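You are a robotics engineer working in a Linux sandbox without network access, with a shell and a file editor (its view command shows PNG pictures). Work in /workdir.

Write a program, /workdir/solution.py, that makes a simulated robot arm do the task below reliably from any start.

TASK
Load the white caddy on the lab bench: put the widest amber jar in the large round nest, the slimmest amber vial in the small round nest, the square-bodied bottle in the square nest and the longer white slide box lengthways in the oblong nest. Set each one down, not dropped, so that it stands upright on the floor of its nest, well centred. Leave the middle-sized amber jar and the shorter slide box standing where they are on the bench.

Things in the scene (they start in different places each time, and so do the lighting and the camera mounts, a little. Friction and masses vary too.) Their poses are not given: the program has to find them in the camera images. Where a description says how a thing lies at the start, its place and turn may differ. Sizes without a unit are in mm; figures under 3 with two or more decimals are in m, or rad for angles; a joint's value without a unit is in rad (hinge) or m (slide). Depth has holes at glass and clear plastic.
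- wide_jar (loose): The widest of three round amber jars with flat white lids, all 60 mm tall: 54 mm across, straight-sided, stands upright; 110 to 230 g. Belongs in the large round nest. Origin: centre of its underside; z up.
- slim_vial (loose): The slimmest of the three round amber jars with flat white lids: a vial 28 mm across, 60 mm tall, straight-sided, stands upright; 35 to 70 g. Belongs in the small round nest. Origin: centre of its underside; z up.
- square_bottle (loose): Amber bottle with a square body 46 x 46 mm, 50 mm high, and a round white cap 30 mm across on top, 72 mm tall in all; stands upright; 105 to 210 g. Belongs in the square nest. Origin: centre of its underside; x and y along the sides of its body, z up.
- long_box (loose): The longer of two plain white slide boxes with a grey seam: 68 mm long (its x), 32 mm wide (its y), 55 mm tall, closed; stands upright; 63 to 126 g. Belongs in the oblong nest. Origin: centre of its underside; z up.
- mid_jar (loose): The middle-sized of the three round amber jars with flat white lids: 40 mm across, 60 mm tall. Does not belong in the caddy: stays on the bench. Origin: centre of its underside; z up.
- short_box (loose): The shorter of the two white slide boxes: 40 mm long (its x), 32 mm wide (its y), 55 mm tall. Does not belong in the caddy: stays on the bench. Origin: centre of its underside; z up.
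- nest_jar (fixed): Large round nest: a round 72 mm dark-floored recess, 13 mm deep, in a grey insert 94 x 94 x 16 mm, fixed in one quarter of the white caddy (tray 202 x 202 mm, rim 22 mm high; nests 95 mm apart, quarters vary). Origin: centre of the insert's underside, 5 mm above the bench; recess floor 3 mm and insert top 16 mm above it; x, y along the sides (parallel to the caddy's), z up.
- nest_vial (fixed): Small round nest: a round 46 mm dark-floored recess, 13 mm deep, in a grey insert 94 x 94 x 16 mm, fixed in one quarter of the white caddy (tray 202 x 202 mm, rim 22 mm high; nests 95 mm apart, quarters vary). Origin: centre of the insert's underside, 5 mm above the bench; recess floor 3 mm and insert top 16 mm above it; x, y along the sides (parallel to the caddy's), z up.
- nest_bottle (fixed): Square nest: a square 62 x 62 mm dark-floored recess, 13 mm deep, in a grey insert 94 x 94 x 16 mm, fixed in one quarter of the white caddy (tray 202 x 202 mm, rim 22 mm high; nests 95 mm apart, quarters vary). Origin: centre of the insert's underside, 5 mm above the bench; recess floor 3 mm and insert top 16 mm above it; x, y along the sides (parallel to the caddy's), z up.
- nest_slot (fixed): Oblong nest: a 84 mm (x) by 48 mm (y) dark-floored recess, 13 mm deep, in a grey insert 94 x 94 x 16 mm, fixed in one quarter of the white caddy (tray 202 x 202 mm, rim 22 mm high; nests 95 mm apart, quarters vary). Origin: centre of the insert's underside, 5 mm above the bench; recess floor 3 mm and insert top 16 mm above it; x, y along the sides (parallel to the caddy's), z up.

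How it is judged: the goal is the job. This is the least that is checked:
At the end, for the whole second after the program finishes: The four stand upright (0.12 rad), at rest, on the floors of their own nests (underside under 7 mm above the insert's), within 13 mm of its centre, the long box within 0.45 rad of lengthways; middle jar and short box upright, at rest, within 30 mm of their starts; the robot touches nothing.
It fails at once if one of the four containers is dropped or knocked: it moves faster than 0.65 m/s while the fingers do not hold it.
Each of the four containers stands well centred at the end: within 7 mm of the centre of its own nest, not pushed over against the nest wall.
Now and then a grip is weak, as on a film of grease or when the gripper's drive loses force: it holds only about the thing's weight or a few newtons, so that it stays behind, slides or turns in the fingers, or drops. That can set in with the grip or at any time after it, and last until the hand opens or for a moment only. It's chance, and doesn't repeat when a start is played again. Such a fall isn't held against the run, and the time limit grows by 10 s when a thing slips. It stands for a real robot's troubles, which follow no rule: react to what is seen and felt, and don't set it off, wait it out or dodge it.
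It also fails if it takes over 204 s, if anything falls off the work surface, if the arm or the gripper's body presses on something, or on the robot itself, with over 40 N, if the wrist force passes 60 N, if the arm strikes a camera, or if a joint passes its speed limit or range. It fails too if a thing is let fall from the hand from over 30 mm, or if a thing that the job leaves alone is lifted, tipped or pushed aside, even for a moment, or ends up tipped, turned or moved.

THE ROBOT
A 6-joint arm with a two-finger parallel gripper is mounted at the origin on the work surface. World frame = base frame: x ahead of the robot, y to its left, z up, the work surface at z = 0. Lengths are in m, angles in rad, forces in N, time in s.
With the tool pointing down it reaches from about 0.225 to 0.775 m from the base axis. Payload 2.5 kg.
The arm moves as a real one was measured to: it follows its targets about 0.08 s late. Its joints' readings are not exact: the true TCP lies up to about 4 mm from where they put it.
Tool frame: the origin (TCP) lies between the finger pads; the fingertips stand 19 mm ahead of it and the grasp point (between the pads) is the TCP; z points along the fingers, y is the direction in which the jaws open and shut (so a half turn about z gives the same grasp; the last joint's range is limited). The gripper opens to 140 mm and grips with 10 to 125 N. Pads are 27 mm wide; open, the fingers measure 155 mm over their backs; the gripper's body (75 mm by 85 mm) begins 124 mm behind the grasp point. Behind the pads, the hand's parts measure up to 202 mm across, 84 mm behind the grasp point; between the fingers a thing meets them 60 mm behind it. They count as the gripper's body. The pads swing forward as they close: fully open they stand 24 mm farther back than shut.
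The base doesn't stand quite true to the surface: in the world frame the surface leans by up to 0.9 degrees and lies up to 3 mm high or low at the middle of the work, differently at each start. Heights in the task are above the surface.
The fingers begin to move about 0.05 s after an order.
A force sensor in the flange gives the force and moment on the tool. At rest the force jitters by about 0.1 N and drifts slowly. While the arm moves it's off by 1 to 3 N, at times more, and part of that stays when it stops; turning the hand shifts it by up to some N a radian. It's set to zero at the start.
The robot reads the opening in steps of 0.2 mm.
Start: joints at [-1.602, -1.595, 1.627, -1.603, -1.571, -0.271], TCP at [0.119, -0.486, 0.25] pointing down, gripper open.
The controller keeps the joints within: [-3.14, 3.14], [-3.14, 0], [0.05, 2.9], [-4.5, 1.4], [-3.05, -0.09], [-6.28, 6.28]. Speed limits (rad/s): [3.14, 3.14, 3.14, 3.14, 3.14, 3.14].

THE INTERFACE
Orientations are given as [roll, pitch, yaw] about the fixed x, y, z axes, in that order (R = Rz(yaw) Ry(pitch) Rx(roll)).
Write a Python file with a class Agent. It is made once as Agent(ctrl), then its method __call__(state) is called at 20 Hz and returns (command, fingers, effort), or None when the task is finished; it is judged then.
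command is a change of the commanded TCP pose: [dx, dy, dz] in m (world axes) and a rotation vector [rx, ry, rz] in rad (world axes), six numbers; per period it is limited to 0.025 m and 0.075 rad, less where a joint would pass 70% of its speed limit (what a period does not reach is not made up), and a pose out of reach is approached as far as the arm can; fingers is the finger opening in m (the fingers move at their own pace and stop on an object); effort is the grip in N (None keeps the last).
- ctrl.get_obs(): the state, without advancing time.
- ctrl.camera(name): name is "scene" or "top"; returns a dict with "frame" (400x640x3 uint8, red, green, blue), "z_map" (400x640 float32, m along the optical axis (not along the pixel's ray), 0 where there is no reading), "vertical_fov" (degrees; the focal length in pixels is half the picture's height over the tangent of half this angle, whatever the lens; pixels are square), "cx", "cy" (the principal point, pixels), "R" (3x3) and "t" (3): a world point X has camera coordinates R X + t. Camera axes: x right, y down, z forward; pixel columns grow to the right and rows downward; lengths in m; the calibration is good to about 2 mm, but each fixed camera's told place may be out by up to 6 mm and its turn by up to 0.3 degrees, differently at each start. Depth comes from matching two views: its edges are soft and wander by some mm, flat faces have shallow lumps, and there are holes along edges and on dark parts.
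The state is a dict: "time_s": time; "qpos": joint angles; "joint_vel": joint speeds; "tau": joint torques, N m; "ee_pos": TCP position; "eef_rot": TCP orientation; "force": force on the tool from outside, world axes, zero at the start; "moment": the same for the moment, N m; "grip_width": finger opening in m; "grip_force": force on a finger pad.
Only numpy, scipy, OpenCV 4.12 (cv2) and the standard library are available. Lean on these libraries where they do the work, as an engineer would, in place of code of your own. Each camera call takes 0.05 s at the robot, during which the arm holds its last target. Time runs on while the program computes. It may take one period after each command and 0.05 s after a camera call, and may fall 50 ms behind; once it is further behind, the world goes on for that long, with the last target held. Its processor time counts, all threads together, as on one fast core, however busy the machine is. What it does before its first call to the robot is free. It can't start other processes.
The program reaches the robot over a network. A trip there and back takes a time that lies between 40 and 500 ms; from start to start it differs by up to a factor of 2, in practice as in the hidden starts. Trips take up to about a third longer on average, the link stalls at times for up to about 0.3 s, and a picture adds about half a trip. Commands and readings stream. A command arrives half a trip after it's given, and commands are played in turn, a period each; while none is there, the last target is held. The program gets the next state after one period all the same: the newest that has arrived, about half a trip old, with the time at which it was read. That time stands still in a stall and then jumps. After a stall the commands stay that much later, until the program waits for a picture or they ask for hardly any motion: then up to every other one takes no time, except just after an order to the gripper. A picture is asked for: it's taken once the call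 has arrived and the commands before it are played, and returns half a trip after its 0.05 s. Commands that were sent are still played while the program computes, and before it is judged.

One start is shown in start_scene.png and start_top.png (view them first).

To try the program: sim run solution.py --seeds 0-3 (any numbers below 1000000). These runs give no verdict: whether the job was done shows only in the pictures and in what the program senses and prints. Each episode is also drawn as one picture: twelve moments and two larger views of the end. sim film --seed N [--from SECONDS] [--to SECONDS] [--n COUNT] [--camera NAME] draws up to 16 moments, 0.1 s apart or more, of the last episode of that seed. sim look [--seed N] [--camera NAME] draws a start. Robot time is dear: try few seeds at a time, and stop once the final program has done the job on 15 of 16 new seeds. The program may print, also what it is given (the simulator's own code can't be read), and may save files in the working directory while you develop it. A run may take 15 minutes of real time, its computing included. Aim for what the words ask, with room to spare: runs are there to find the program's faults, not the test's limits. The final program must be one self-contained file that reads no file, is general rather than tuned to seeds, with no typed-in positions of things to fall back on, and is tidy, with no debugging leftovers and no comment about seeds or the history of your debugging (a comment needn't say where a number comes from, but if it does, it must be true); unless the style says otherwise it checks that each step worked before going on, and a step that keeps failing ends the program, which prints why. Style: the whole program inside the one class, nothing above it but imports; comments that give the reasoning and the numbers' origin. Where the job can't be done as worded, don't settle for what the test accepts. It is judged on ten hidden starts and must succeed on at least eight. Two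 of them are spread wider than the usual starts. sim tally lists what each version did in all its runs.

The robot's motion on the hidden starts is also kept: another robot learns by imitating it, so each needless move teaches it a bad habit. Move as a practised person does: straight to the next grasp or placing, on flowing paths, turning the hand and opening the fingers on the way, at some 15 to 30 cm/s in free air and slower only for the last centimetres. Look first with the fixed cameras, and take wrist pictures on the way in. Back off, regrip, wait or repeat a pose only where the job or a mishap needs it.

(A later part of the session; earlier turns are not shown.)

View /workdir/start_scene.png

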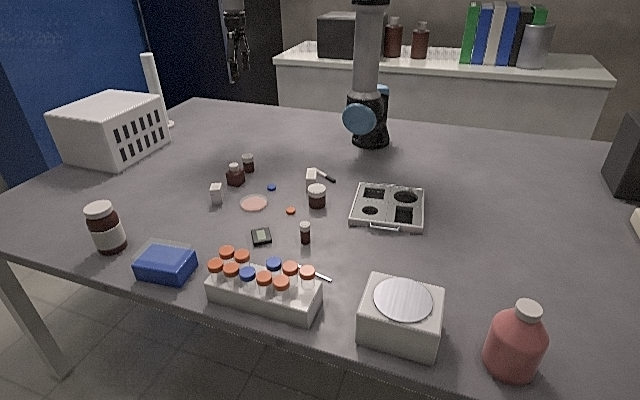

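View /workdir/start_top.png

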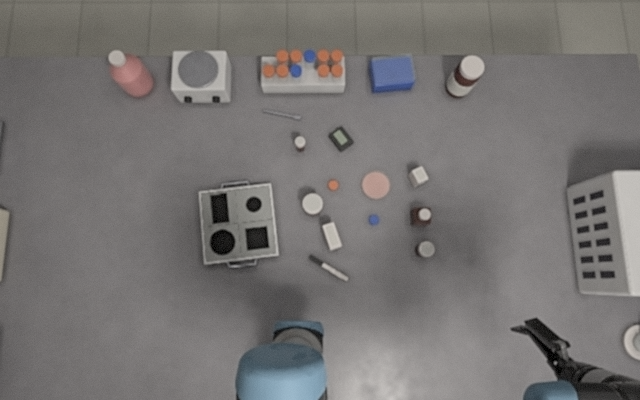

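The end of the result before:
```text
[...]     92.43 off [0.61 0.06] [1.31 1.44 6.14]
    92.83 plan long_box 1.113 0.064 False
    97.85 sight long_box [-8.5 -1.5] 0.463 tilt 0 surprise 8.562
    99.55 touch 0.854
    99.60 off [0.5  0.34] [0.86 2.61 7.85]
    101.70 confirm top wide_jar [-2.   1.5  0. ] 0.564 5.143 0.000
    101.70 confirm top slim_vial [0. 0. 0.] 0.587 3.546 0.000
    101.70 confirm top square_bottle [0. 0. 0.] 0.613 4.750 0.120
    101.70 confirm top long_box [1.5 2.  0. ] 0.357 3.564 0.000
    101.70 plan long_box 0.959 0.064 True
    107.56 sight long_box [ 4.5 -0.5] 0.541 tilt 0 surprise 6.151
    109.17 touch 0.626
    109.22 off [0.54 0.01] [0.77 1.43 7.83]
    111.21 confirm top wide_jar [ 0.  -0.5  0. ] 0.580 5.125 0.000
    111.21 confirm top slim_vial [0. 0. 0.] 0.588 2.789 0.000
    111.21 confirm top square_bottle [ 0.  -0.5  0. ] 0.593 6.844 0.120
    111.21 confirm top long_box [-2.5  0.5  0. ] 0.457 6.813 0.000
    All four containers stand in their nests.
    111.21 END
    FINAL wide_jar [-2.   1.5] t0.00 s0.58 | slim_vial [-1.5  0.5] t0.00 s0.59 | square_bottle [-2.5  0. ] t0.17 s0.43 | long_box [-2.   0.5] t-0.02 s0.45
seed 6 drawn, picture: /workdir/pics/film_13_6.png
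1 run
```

View /workdir/pics/film_13_6.png

```bash
cd /workdir; wc -l work.py; ls -laS data | head -4; cat work.py
```

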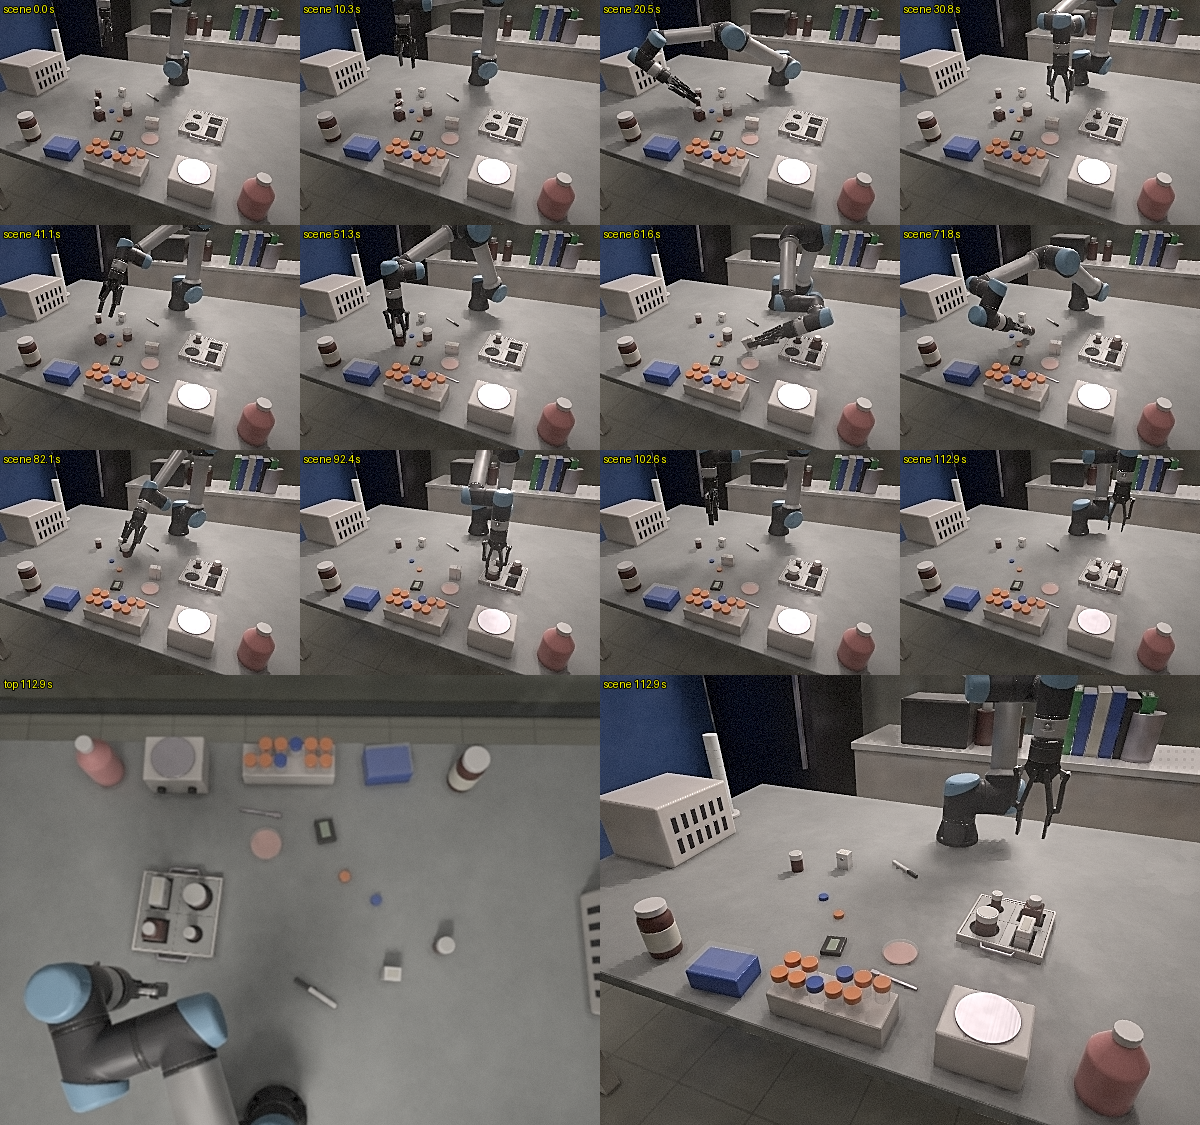

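```text
1227 work.py
total 234300
-rw-r--r-- 1 agent agent 67108864 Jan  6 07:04 log_19081828.pkl
-rw-r--r-- 1 agent agent 22807185 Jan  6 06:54 log_18488899.pkl
-rw-r--r-- 1 agent agent 20927802 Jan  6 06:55 log_18513193.pkl
import itertools
from types import SimpleNamespace as Record

import cv2
import numpy as np
from scipy.ndimage import uniform_filter1d
from scipy.optimize import least_squares, linear_sum_assignment
from scipy.spatial.transform import Rotation


class Agent:
    """Loads the caddy: look, then pick, carry, sight and set down each container.

    All planning is in the bench frame: the world frame, leaned and lifted so that the bench is
    z = 0. Poses are 4x4 matrices. The job is one generator that yields a command per period.

    The cameras and the arm may disagree by 10 mm, more than the 7 mm allowed in a nest. So the
    scene camera sights each held container over its nest, and what that shows of the
    disagreement is carried on to the next moves.
    """

    # Solids are (round?, half x, half y, bottom, top, white?), in the task's sizes.
    # From the pictures: the lids and the cap are 15 mm high; lids overhang by about 1 mm.
    SHAPES = {
        "wide_jar": [(True, .026, .026, 0, .045, False), (True, .027, .027, .045, .060, True)],
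        "slim_vial": [(True, .013, .013, 0, .045, False), (True, .014, .014, .045, .060, True)],
        "square_bottle": [(False, .023, .023, 0, .050, False), (True, .015, .015, .057, .072, True)],
        "long_box": [(False, .034, .016, 0, .055, True)],
        "mid_jar": [(True, .019, .019, 0, .045, False), (True, .020, .020, .045, .060, True)],
        "short_box": [(False, .020, .016, 0, .055, True)],
    }
    # Each container's recess: (round?, half x, half y).
    RECESSES = {"wide_jar": (True, .036, .036), "slim_vial": (True, .023, .023),
                "square_bottle": (False, .031, .031), "long_box": (False, .042, .024)}
    NEST_PITCH = .095
    NEST_FLOOR = .008           # the insert is 5 mm above the bench, its floor 3 mm above that
    NEST_TOP = .021             # ... and its top 16 mm
    # The map of the bench covers the arm's reach in front of it, at about a pixel per cell.
    MAP_ORIGIN = np.array([0., -.75])
    MAP_SHAPE = (300, 500)
    CELL = .003

    PERIOD = .05
    SPEED = .28                 # in free air
    ACCELERATION = .8
    TURN_RATE = 1.3             # under the 1.5 rad/s that a command may ask for
    # Nearly five times the heaviest load's weight on each pad, yet light enough that a load which
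    # meets something slides in the fingers rather than loading the wrist.
    GRIP = 11.
    # The fingertips stand 19 mm ahead of the TCP: this keeps them 25 mm above a container's
    # underside, 11 mm clear of the caddy's rim and of the flat things on the bench.
    GRIP_HEIGHT = .044
    SIGHT_HEIGHT = .045         # how far above its resting place a held container is sighted
    RELEASE = .016              # opening beyond a container's width when letting go
    CENTRED = .0055             # what counts as done: 1.5 mm of the 7 is kept for measuring error
    GOOD_FIT, POOR_FIT = .0, .8
    TRIES = 6                   # for each container
    # The arm has a UR5e's proportions; these are its Denavit-Hartenberg lengths, and the
    # 225 mm from flange to TCP that makes them agree with the start pose.
    ARM = Record(d1=.1625, a2=.425, a3=.3922, d4=.1333, d5=.0997, d6=.0996 + .225)

    def __init__(self, ctrl):
        cv2.setNumThreads(1)    # all threads' time counts, and the pictures are small
        self.ctrl = ctrl
        self.things = {name: self.make_thing(name) for name in self.SHAPES}
        self.mounts, self.benches = {}, {}
        self.loads = [self.things[name] for name in self.RECESSES]
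        self.opening = self.next_opening = .14
        self.held = None
        self.steps = self.job()

    def __call__(self, state):
        self.state = state
        try:
            return next(self.steps, None)
        except RuntimeError as reason:
            print("Giving up:", reason)
            return None

    # ------------------------------------------------------------------ geometry

    @staticmethod
    def pose(position=(0, 0, 0), turn=(0, 0, 0)):
        T = np.eye(4)
        T[:3, :3] = cv2.Rodrigues(np.array(turn, float))[0]
        T[:3, 3] = position
        return T

    @staticmethod
    def apply(T, points):
        return points @ T[:3, :3].T + T[:3, 3]

    @staticmethod
    def turn_between(A, B):
        """Rotation vector, in bench axes, that takes pose A's orientation to B's."""
        return Rotation.from_matrix(B[:3, :3] @ A[:3, :3].T).as_rotvec()

    def distance_to(self, solids, T, points):
        """Signed distance from points to the solids placed at pose T."""
        x, y, z = np.moveaxis((points - T[:3, 3]) @ T[:3, :3], -1, 0)
        best = np.inf
        for is_round, a, b, z0, z1, _ in solids:
            side = np.hypot(x, y) - a if is_round else np.maximum(abs(x) - a, abs(y) - b)
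            best = np.minimum(best, np.maximum(side, np.maximum(z0 - z, z - z1)))
        return best

    @staticmethod
    def outline(is_round, a, b, step=.004):
        """Points round a circle or rectangle at z = 0, with their outward normals."""
        if is_round:
            angle = np.linspace(0, 2 * np.pi, int(2 * np.pi * a / step), endpoint=False)
            normals = np.column_stack([np.cos(angle), np.sin(angle), 0 * angle])
            return a * normals, normals
        points, normals = [], []
        for nx, ny, out, along in ((1, 0, a, b), (0, 1, b, a), (-1, 0, a, b), (0, -1, b, a)):
            for s in np.linspace(step / 2 - along, along - step / 2, max(2, int(2 * along / step))):
                points.append((nx * out - ny * s, ny * out + nx * s, 0))
                normals.append((nx, ny, 0))
        return np.array(points), np.array(normals, float)

    def make_thing(self, name):
        """A container's record, with points spread over its skin and whether each is white."""
        solids, skin, normals, white, hull = self.SHAPES[name], [], [], [], []
        for is_round, a, b, z0, z1, is_white in solids:
            ring, out = self.outline(is_round, a, b, .007)
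            rings = [(ring + (0, 0, z), out) for z in np.arange(z0 + .005, z1 - .003, .008)]
            rings += [(ring[::2] * scale + (0, 0, z), 0 * out[::2] + (0, 0, facing))
                      for scale in (.4, .8) for z, facing in ((z0, -1), (z1, 1))]
            for points, facing in rings:
                skin.append(points)
                normals.append(facing)
                white += [is_white] * len(points)
            hull += [ring + (0, 0, z0), ring + (0, 0, z1)]
        return Record(name=name, solids=solids, is_round=solids[0][0],
                      half=max(solid[1:3] for solid in solids), height=solids[-1][4],
                      skin=np.vstack(skin), normals=np.vstack(normals), white=np.array(white),
                      hull=np.vstack(hull), pose=None, seated=False, tries=0)

    # ------------------------------------------------------------------ pictures

    def picture(self, name):
        """Takes a picture; the first from each camera also levels that camera on the bench."""
        raw = self.ctrl.camera(name)
        depth = raw["z_map"]
        focal = depth.shape[0] / 2 / np.tan(np.radians(raw["vertical_fov"]) / 2)
        view = Record(name=name, depth=depth, focal=focal, centre=np.array([raw["cx"], raw["cy"]]),
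                      colour=raw["frame"].astype(np.float32))
        if name not in self.mounts:
            told = np.eye(4)
            told[:3, :3], told[:3, 3] = raw["R"].T, -raw["R"].T @ raw["t"]
            view.pose = told
            self.benches[name] = self.fit_bench(self.cloud(view, 4))
            self.mounts[name] = np.linalg.inv(self.benches[name]) @ told
        view.pose = self.mounts[name]
        view.tint = np.median(view.colour[::8, ::8], axis=(0, 1))       # mostly bench
        smooth = cv2.GaussianBlur(view.colour, (0, 0), .6)
        view.slope = [cv2.Scharr(smooth, cv2.CV_32F, *d, scale=1 / 32) for d in ((1, 0), (0, 1))]
        return view

    def cloud(self, view, stride=1):
        """The depth readings as points."""
        v, u = np.nonzero(view.depth[::stride, ::stride])
        v, u = v * stride, u * stride
        z = view.depth[v, u]
        points = np.column_stack([(u - view.centre[0]) * z / view.focal,
                                  (v - view.centre[1]) * z / view.focal, z])
        return self.apply(view.pose, points)

    def project(self, view, points):
        local = (points - view.pose[:3, 3]) @ view.pose[:3, :3]
        return local[..., :2] / local[..., 2:] * view.focal + view.centre

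    @staticmethod
    def sample(image, pixels):
        pixels = np.atleast_2d(pixels).astype(np.float32)
        grid = pixels if pixels.ndim == 3 else pixels[None]
        values = cv2.remap(image, grid, None, cv2.INTER_LINEAR)
        return values if pixels.ndim == 3 else values[0]

    def fit_bench(self, points):
        """The bench's pose in the world: a plane fitted within reach, in ever tighter bands."""
        x, y, _ = points.T
        points = points[(x > .2) & (x < .75) & (abs(y) < .5)]
        basis = np.column_stack([points[:, :2], np.ones(len(points))])
        plane = np.zeros(3)
        for band in (.025, .012, .007, .005, .005):
            near = abs(points[:, 2] - basis @ plane) < band
            plane = np.linalg.lstsq(basis[near], points[near, 2], rcond=None)[0]
        return self.pose((0, 0, plane[2]), (plane[1], -plane[0], 0))

    def cells(self, points):
        index = np.rint((points[..., :2] - self.MAP_ORIGIN) / self.CELL).astype(int)
        return tuple(np.clip(index[..., k], 0, self.MAP_SHAPE[k] - 1) for k in (0, 1))

    def plan_view(self, height):
        """The middle of every map cell, at one height."""
        cells = np.moveaxis(np.indices(self.MAP_SHAPE), 0, -1) * self.CELL + self.MAP_ORIGIN
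        return np.dstack([cells, np.full(self.MAP_SHAPE, height)])

    def height_map(self, points):
        heights = np.zeros(self.MAP_SHAPE, np.float32)
        points = points[np.argsort(points[:, 2])]       # the highest is written last
        heights[self.cells(points)] = points[:, 2]
        return heights

    # ------------------------------------------------------------------ fitting shapes to pictures

    def unhidden(self, view, points, blockers):
        """Which points the camera sees past the blockers, a list of (solids, pose)."""
        rays = view.pose[:3, 3] - points
        rays /= np.linalg.norm(rays, axis=1, keepdims=True)
        steps = points[:, None] + rays[:, None] * np.arange(.003, .16, .006)[:, None]
        seen = np.ones(len(points), bool)
        for solids, T in blockers:
            seen &= self.distance_to(solids, T, steps).min(1) > -.0003
        return seen

    def edges(self, view, thing, T, blockers=(), white_only=False):
        """The thing's visible edges at pose T: points on them and their directions."""
        eye = (view.pose[:3, 3] - T[:3, 3]) @ T[:3, :3]
        up, points, directions = np.array([0, 0, 1.]), [], []
        for is_round, a, b, z0, z1, white in thing.solids:
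            if white_only and not white:
                continue
            if not white:       # light bleeds into dark: amber measures about 1.3 mm smaller
                a, b, z0 = a - .0013, b - .0013, z0 + .0013
            ring, normals = self.outline(is_round, a, b)
            # Where two solids meet, the edge is the upper one's lower rim.
            for z in (z0,) if z1 < thing.height and is_round else (z0, z1):
                points.append(ring + z * up)
                directions.append(np.cross(up, normals))
            across = np.cross(up, eye) / np.hypot(*eye[:2])
            posts = ([a * across, -a * across] if is_round else
                     [np.array([i * a, j * b, 0]) for i in (-1, 1) for j in (-1, 1)])
            # Seen nearly end-on, the upright edges shrink to nothing and need fewer points.
            spacing = .003 * np.linalg.norm(eye) / np.hypot(*eye[:2])
            for post, z in itertools.product(posts, np.arange(z0 + spacing / 2, z1, spacing)):
                points.append([post + z * up])
                directions.append([up])
        points, directions = self.apply(T, np.vstack(points)), np.vstack(directions) @ T[:3, :3].T
        seen = self.unhidden(view, points, [(thing.solids, T), *blockers])
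        # Down in a recess an edge is hidden, or lost beside the recess's own.
        seen &= ~self.over_caddy(points[:, :2]) | (points[:, 2] > self.NEST_TOP + .005)
        return points[seen], directions[seen]

    def match(self, view, points, directions, shifts):
        """How well the picture's edges lie under the model's, 0 to 1, for each shift of the model."""
        if len(points) < 8:
            return np.zeros(len(shifts))
        pixels = self.project(view, points)
        along = self.project(view, points + .001 * directions) - pixels
        along /= np.linalg.norm(along, axis=1, keepdims=True) + 1e-9
        middle = points.mean(0)
        moved = self.project(view, middle + shifts) - self.project(view, middle)
        du, dv = (self.sample(slope, pixels + moved[:, None]) for slope in view.slope)
        step = np.sqrt(((du * along[:, 1:] - dv * along[:, :1]) ** 2).mean(-1))
        # Levelling off from 20 grey levels a pixel keeps one strong edge from outvoting the rest.
        return (step / (step + 20)).mean(1)

    @staticmethod
    def grid(reach, step, axes=((1, 0, 0), (0, 1, 0))):
        ticks = np.arange(-round(reach / step), round(reach / step) + 1) * step
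        return np.stack(np.meshgrid(ticks, ticks), -1).reshape(-1, 2) @ np.array(axes, float)

    def align(self, views, edges_of, T, reach, turns=(0,), about=None):
        """Slides and turns pose T in the bench's plane on to the pictures' edges: (pose, score).

        edges_of(view, T) gives the model's edges. A coarse search is followed by a fine one.
        """
        origin = T[:3, 3] if about is None else np.array(about)
        models = [edges_of(view, T) for view in views]
        shift, turn = np.zeros(3), 0.
        fine = np.diff(turns)[0] * np.array([-.6, -.3, 0, .3, .6]) if len(turns) > 1 else (0,)
        for shifts, angles in ((self.grid(reach, .0015), turns), (self.grid(.0015, .0005), fine)):
            shifts, angles = shift + shifts, turn + np.array(angles)
            scores = np.zeros((len(angles), len(shifts)))
            for k, angle in enumerate(angles):
                R = self.pose(turn=(0, 0, angle))[:3, :3]
                for view, (points, directions) in zip(views, models):
                    scores[k] += self.match(view, (points - origin) @ R.T + origin,
                                            directions @ R.T, shifts) / len(views)
            k, j = np.unravel_index(scores.argmax(), scores.shape)
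            shift, turn = shifts[j], angles[k]
< truncated lines 289-937 >
...speed = np.sqrt(np.minimum(
            np.minimum.accumulate(speed ** 2 - reach) + reach,
            np.minimum.accumulate((speed ** 2 + reach)[::-1])[::-1] - reach).clip(0))
        times = np.r_[0, (2 * step / (speed[1:] + speed[:-1] + 1e-6)).cumsum()]
        ticks = np.linspace(0, times[-1], int(times[-1] / self.PERIOD) + 2)[1:]
        at = np.interp(ticks, times, s)
        return [np.interp(at, length, column) for column in (*points.T, progress)]

    # ------------------------------------------------------------------ moving

    def command(self, hand=None):
        """The order that takes the hand to a pose in the bench frame, or holds it still."""
        target = self.target if hand is None else self.bench @ hand
        change = np.r_[(target - self.target)[:3, 3], self.turn_between(self.target, target)]
        self.target = target
        return change, self.opening, self.GRIP

    def grip_changed(self):
        return self.held is not None and abs(self.state["grip_width"] - self.held_width) > .004

    def follow(self, goal, points, progress, stop):
        """Streams a path. Returns False, having braked along it, if stop() comes true."""
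        start = self.on_bench(self.target)
        turn = self.turn_between(start, goal)
        steps = self.pace(points, progress, np.linalg.norm(turn))
        count, at, rate = len(steps[0]), -1., 1.
        while at < count - 1:
            if rate < 1 or stop():
                rate -= .25
            if rate <= 0:
                break
            at += rate
            *position, part = (np.interp(at, np.arange(count), column) for column in steps)
            hand = self.pose(turn=part * turn) @ start
            hand[:3, 3] = position
            if part > .02:      # by now the fingers are clear of what they have just let go
                self.opening = self.next_opening
            yield self.command(hand)
        return rate == 1

    def travel(self, goal, opening=None):
        """Moves through free air, setting the fingers on the way; False if the load slips."""
        self.next_opening = self.opening if opening is None else opening

        def stop():
            # The sensor's own errors stay under about 12 N.
            if np.linalg.norm(self.state["force"]) > 40:
                raise RuntimeError("the hand ran into something")
            return self.grip_changed()

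        return (yield from self.follow(goal, *self.route(goal), stop))

    def wait_until(self, condition, seconds):
        for _ in range(round(seconds / self.PERIOD)):
            if condition():
                return True
            yield self.command()
        return condition()

    def fingers_stopped(self):
        """Waits until two readings, taken a period or so apart, show the same opening."""
        last = self.state
        for _ in range(40):
            yield self.command()
            if self.state["time_s"] > last["time_s"] + .03:
                if abs(self.state["grip_width"] - last["grip_width"]) < .0005:
                    return
                last = self.state

    def open_fingers(self, opening):
        before, self.opening = self.state["grip_width"], opening
        self.held = None
        yield self.command()
        if not (yield from self.wait_until(lambda: self.state["grip_width"] > before + .002, 3)):
            raise RuntimeError("the fingers do not open")

    # ------------------------------------------------------------------ picking and placing

    def pick(self, thing, plan):
        """Goes to the container and grips it; returns whether it is in the fingers."""
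        yield from self.travel(plan.grasp, plan.opening)
        for attempt in range(3):
            self.opening = 0.
            yield self.command()
            yield from self.wait_until(lambda: self.state["grip_force"] > self.GRIP / 2
                                       or self.state["grip_width"] < plan.width + .003, 2)
            if self.state["grip_force"] < self.GRIP / 2:
                yield from self.fingers_stopped()
            if abs(self.state["grip_width"] - plan.width) > .005:
                self.note("missed", self.state["grip_width"])
                yield from self.open_fingers(max(plan.opening, self.state["grip_width"] + .01))
                return False
            if self.state["grip_force"] > self.GRIP / 2 or attempt == 2:
                break
            self.note("weak", self.state["grip_force"])
            yield from self.open_fingers(plan.width + self.RELEASE)     # it feels weak: grip anew
        self.held, self.held_width = thing, self.state["grip_width"]
        self.load = np.linalg.inv(plan.grasp) @ thing.pose
        # Closing centres the load between the pads. Along them it keeps the hand's error, plus
        # some 2 mm by which that error differs across the bench and the load was mislocated.
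        carry = np.eye(6)
        carry[3:] = np.hstack([-np.diag([1, 0, 1]) @ plan.grasp[:3, :3].T, np.zeros((3, 3))])
        self.doubt = carry @ self.doubt @ carry.T + np.diag([.5, .5, .3, 2.3, 1.2, 1.4]) ** 2 * 1e-6
        return True

    def spread(self, axes):
        """How the doubts bear on the load's place along some axes, and its covariance there."""
        H = axes @ np.hstack([np.eye(3), self.on_bench(self.target)[:3, :3]])
        return H, H @ self.doubt @ H.T

    def correct(self, axes, miss, noise):
        """Kalman update: along these axes the load is off by miss from where it was thought."""
        H, covariance = self.spread(axes)
        gain = self.doubt @ H.T @ np.linalg.inv(covariance + noise ** 2 * np.eye(len(H)))
        change = gain @ miss
        self.doubt -= gain @ H @ self.doubt
        self.bench[:3, 3] -= self.bench[:3, :3] @ change[:3]
        self.load[:3, 3] += change[3:]

    def allow_slide(self, size):
        """Admits that the load may have slid up or down in the fingers by about this much."""
        up = self.on_bench(self.target)[2, :3]
        self.doubt[3:, 3:] += size ** 2 * np.outer(up, up)

    def sight_load(self):
        """Finds the held container in a scene picture and corrects where it is thought to be.

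        Returns False if it has turned in the fingers, so that the hand has to be set anew.
        """
        yield self.command()    # the arm trails its target by 0.08 s
        thing, view, hand = self.held, self.picture("scene"), self.on_bench(self.target)
        ray = view.pose[:3, 3] - (hand @ self.load)[:3, 3]
        right = np.cross((0, 0, 1), ray)
        axes = np.array([right, np.cross(ray, right)])
        axes /= np.linalg.norm(axes, axis=1, keepdims=True)
        blockers = self.others(thing) + [
            ([(False, .016, .008, -.12, .021, False)],
             hand @ self.pose((0, side * (self.held_width / 2 + .006), 0))) for side in (-1, 1)]
        # From 15 mm up to 36 mm down, as far as a load can slide and still be held.
        misses = np.mgrid[-.015:.0151:.0015, -.036:.0151:.0015].reshape(2, -1).T
        weight = np.linalg.inv(self.spread(axes)[1] + .001 ** 2 * np.eye(2))
        surprise = np.einsum("ij,jk,ik->i", misses, weight, misses)
        best = None
        for tilt in (0, .15, -.15, .3, -.3, .5, -.5):
            load = self.pose(turn=(0, tilt, 0)) @ self.load
            edges = self.edges(view, thing, hand @ load, blockers)
            # Slides and turns are rare, so they have to fit clearly better to be believed.
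            scores = (self.match(view, *edges, misses @ axes) - .06 * (tilt != 0)
                      - .05 * np.minimum(surprise / 16, 1))
            if best is None or scores.max() > best.score:
                best = Record(score=scores.max(), k=scores.argmax(), tilt=tilt, load=load, edges=edges)
        fine = misses[best.k] + self.grid(.0015, .00025, np.eye(2))
        scores = self.match(view, *best.edges, fine @ axes)
        miss = fine[scores.argmax()]
        self.note("sight", thing.name, miss * 1e3, scores.max(), "tilt", best.tilt, "surprise", surprise[best.k], edges=best.edges, shift=miss @ axes, view=view, hand=hand, load=self.load.copy(), doubt=self.doubt.copy())
        if best.score < .25:    # not made out: the touch will have to tell
            self.allow_slide(.004)
            return True
        self.load = best.load
        if best.tilt or surprise[best.k] > 12:
            self.allow_slide(.015)
            self.doubt[3, 3] += .002 ** 2
        self.correct(axes, miss, .001)        # a third of a pixel
        return best.tilt == 0

    def still_held(self):
        """After the fingers have moved on a load: whether they have it still, by another part."""
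        yield from self.fingers_stopped()
        self.note("slip", self.state["grip_width"], self.state["grip_force"])
        self.held_width = self.state["grip_width"]
        return self.held_width > .015   # nothing here is thinner than 26 mm

    def lower(self, spot):
        """Lowers the load on to the spot by feel. Returns how high above it the load was stopped.

        None means that nothing was felt, as when the fingers slide on a load that stands.
        """
        vertical = np.array([[0, 0, 1.]])
        unsure = np.sqrt(self.spread(vertical)[1][0, 0])
        hand, goal = self.on_bench(self.target), spot @ np.linalg.inv(self.load)
        floor = goal[2, 3]
        goal[2, 3] = min(hand[2, 3], floor + max(.002, 1.5 * unsure))
        unloaded = self.state["force"][2]

        def felt():
            # Moving alone gives up to 3 N; creeping gives about 1 N.
            moving = np.abs(self.state["joint_vel"]).max() > .03
            return self.state["force"][2] - unloaded > (4 if moving else 2.2)

        # The sideways correction is over before the load reaches the recess.
        t = np.linspace(0, 1, 20)
        sideways = 1 - (1 - np.minimum(1, 1.5 * t)) ** 2
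        points = hand[:3, 3] + np.column_stack([sideways, sideways, t]) * (goal - hand)[:3, 3]
        yield from self.follow(goal, points, sideways, lambda: felt() or self.grip_changed())
        # The arm is about 15 N/mm stiff and a reading can be half a second old. So beyond the
        # expected floor the target never leads the last reading by more than 1 mm.
        blind = floor + max(0, 2 * unsure - .003)
        for _ in range(240):
            height = self.on_bench(self.measured())[2, 3]
            if felt():
                return height - floor
            if self.grip_changed() or height < floor - max(.003, 2 * unsure):
                break
            goal[2, 3] = min(goal[2, 3], max(goal[2, 3] - .0003, min(blind, height - .001)))
            yield self.command(goal)
        return None

    def place(self, spot):
        """Carries the load to the spot and stands it there; False if it is lost on the way."""
        thing, sighted = self.held, False
        for attempt in range(6):
            if not sighted:
                over = self.pose((0, 0, self.SIGHT_HEIGHT)) @ spot @ np.linalg.inv(self.load)
                arrived = yield from self.travel(over)
                if not arrived and not (yield from self.still_held()):
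                    return False
                sighted = (yield from self.sight_load()) and arrived
                yield self.command()    # brings a reading from after the picture
                if self.grip_changed():
                    sighted = False
                    if not (yield from self.still_held()):
                        return False
                if not sighted:
                    continue
            early = yield from self.lower(spot)
            self.note("touch", None if early is None else early * 1e3)
            if self.grip_changed():
                yield from self.open_fingers(self.held_width + self.RELEASE)
                return False
            if early is None:
                break
            hand = self.on_bench(self.target)
            hand[2, 3] = self.on_bench(self.measured())[2, 3]
            yield self.command(hand)    # takes the pressure off
            if early > .008:            # stopped by the rim, or it has slid since it was sighted
                self.allow_slide(.005)
                self.doubt[:2, :2] += .003 ** 2 * np.eye(2)
                sighted = False
                continue
            # The scene camera cannot tell lower from nearer. The touch can, so it may show that
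            # the load is off centre after all.
            self.correct(np.array([[0, 0, 1.]]), [-early], .0005)
            hand = self.on_bench(self.target)
            off = (spot - hand @ self.load)[:2, 3]
            self.note("off", off * 1e3, self.bench[:3, 3] * 1e3)
            if np.linalg.norm(off) < .003:
                break
            for rise in (.001, .002, .003):
                yield self.command(self.pose((0, 0, rise)) @ hand)
            yield from self.wait_until(lambda: self.measured()[2, 3] > self.target[2, 3] - .001, 1.5)
        else:
            raise RuntimeError(f"the {thing.name} cannot be set down")
        thing.pose = spot.copy()
        yield from self.open_fingers(self.held_width + self.RELEASE)
        return True

    # ------------------------------------------------------------------ the job

    def recover(self, thing):
        """Finds a container that the fingers have missed or lost."""
        self.held = None
        origin, here = thing.pose[:3, 3], self.on_bench(self.measured())[:3, 3] * (1, 1, 0)
        carried = np.hypot(*(here - origin)[:2])
        if carried < .06:       # lost in the lift: most likely it has simply stayed behind
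            if self.confirm(thing, (self.picture("top"), self.picture("scene"))):
                return
        thing.pose = None
        behind = here + (origin - here) * min(1, .15 / (carried + 1e-6))
        yield from self.survey(np.linspace(behind, here, 4))

    def job(self):
        self.target = self.measured()
        for _ in range(3):
            missing = self.first_look()
            if not missing:
                break
            yield self.command()
        else:
            raise RuntimeError(f"could not find {missing}")

        while not all(thing.seated for thing in self.loads):
            thing, plan = self.choose()
            self.note("plan", thing.name, plan.cost, plan.opening, plan.seats)
            thing.tries += 1
            if thing.tries > self.TRIES:
                raise RuntimeError(f"the {thing.name} is not in its nest after {self.TRIES} tries")
            done = (yield from self.pick(thing, plan)) and (yield from self.place(plan.spot))
            if not done:
                yield from self.recover(thing)
            elif not plan.seats:
                yield from self.survey([plan.spot[:3, 3]])
            else:
                thing.seated = True
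                if all(load.seated for load in self.loads):
                    yield from self.survey([nest[:3, 3] for nest in self.nests.values()])
        print("All four containers stand in their nests.")
```

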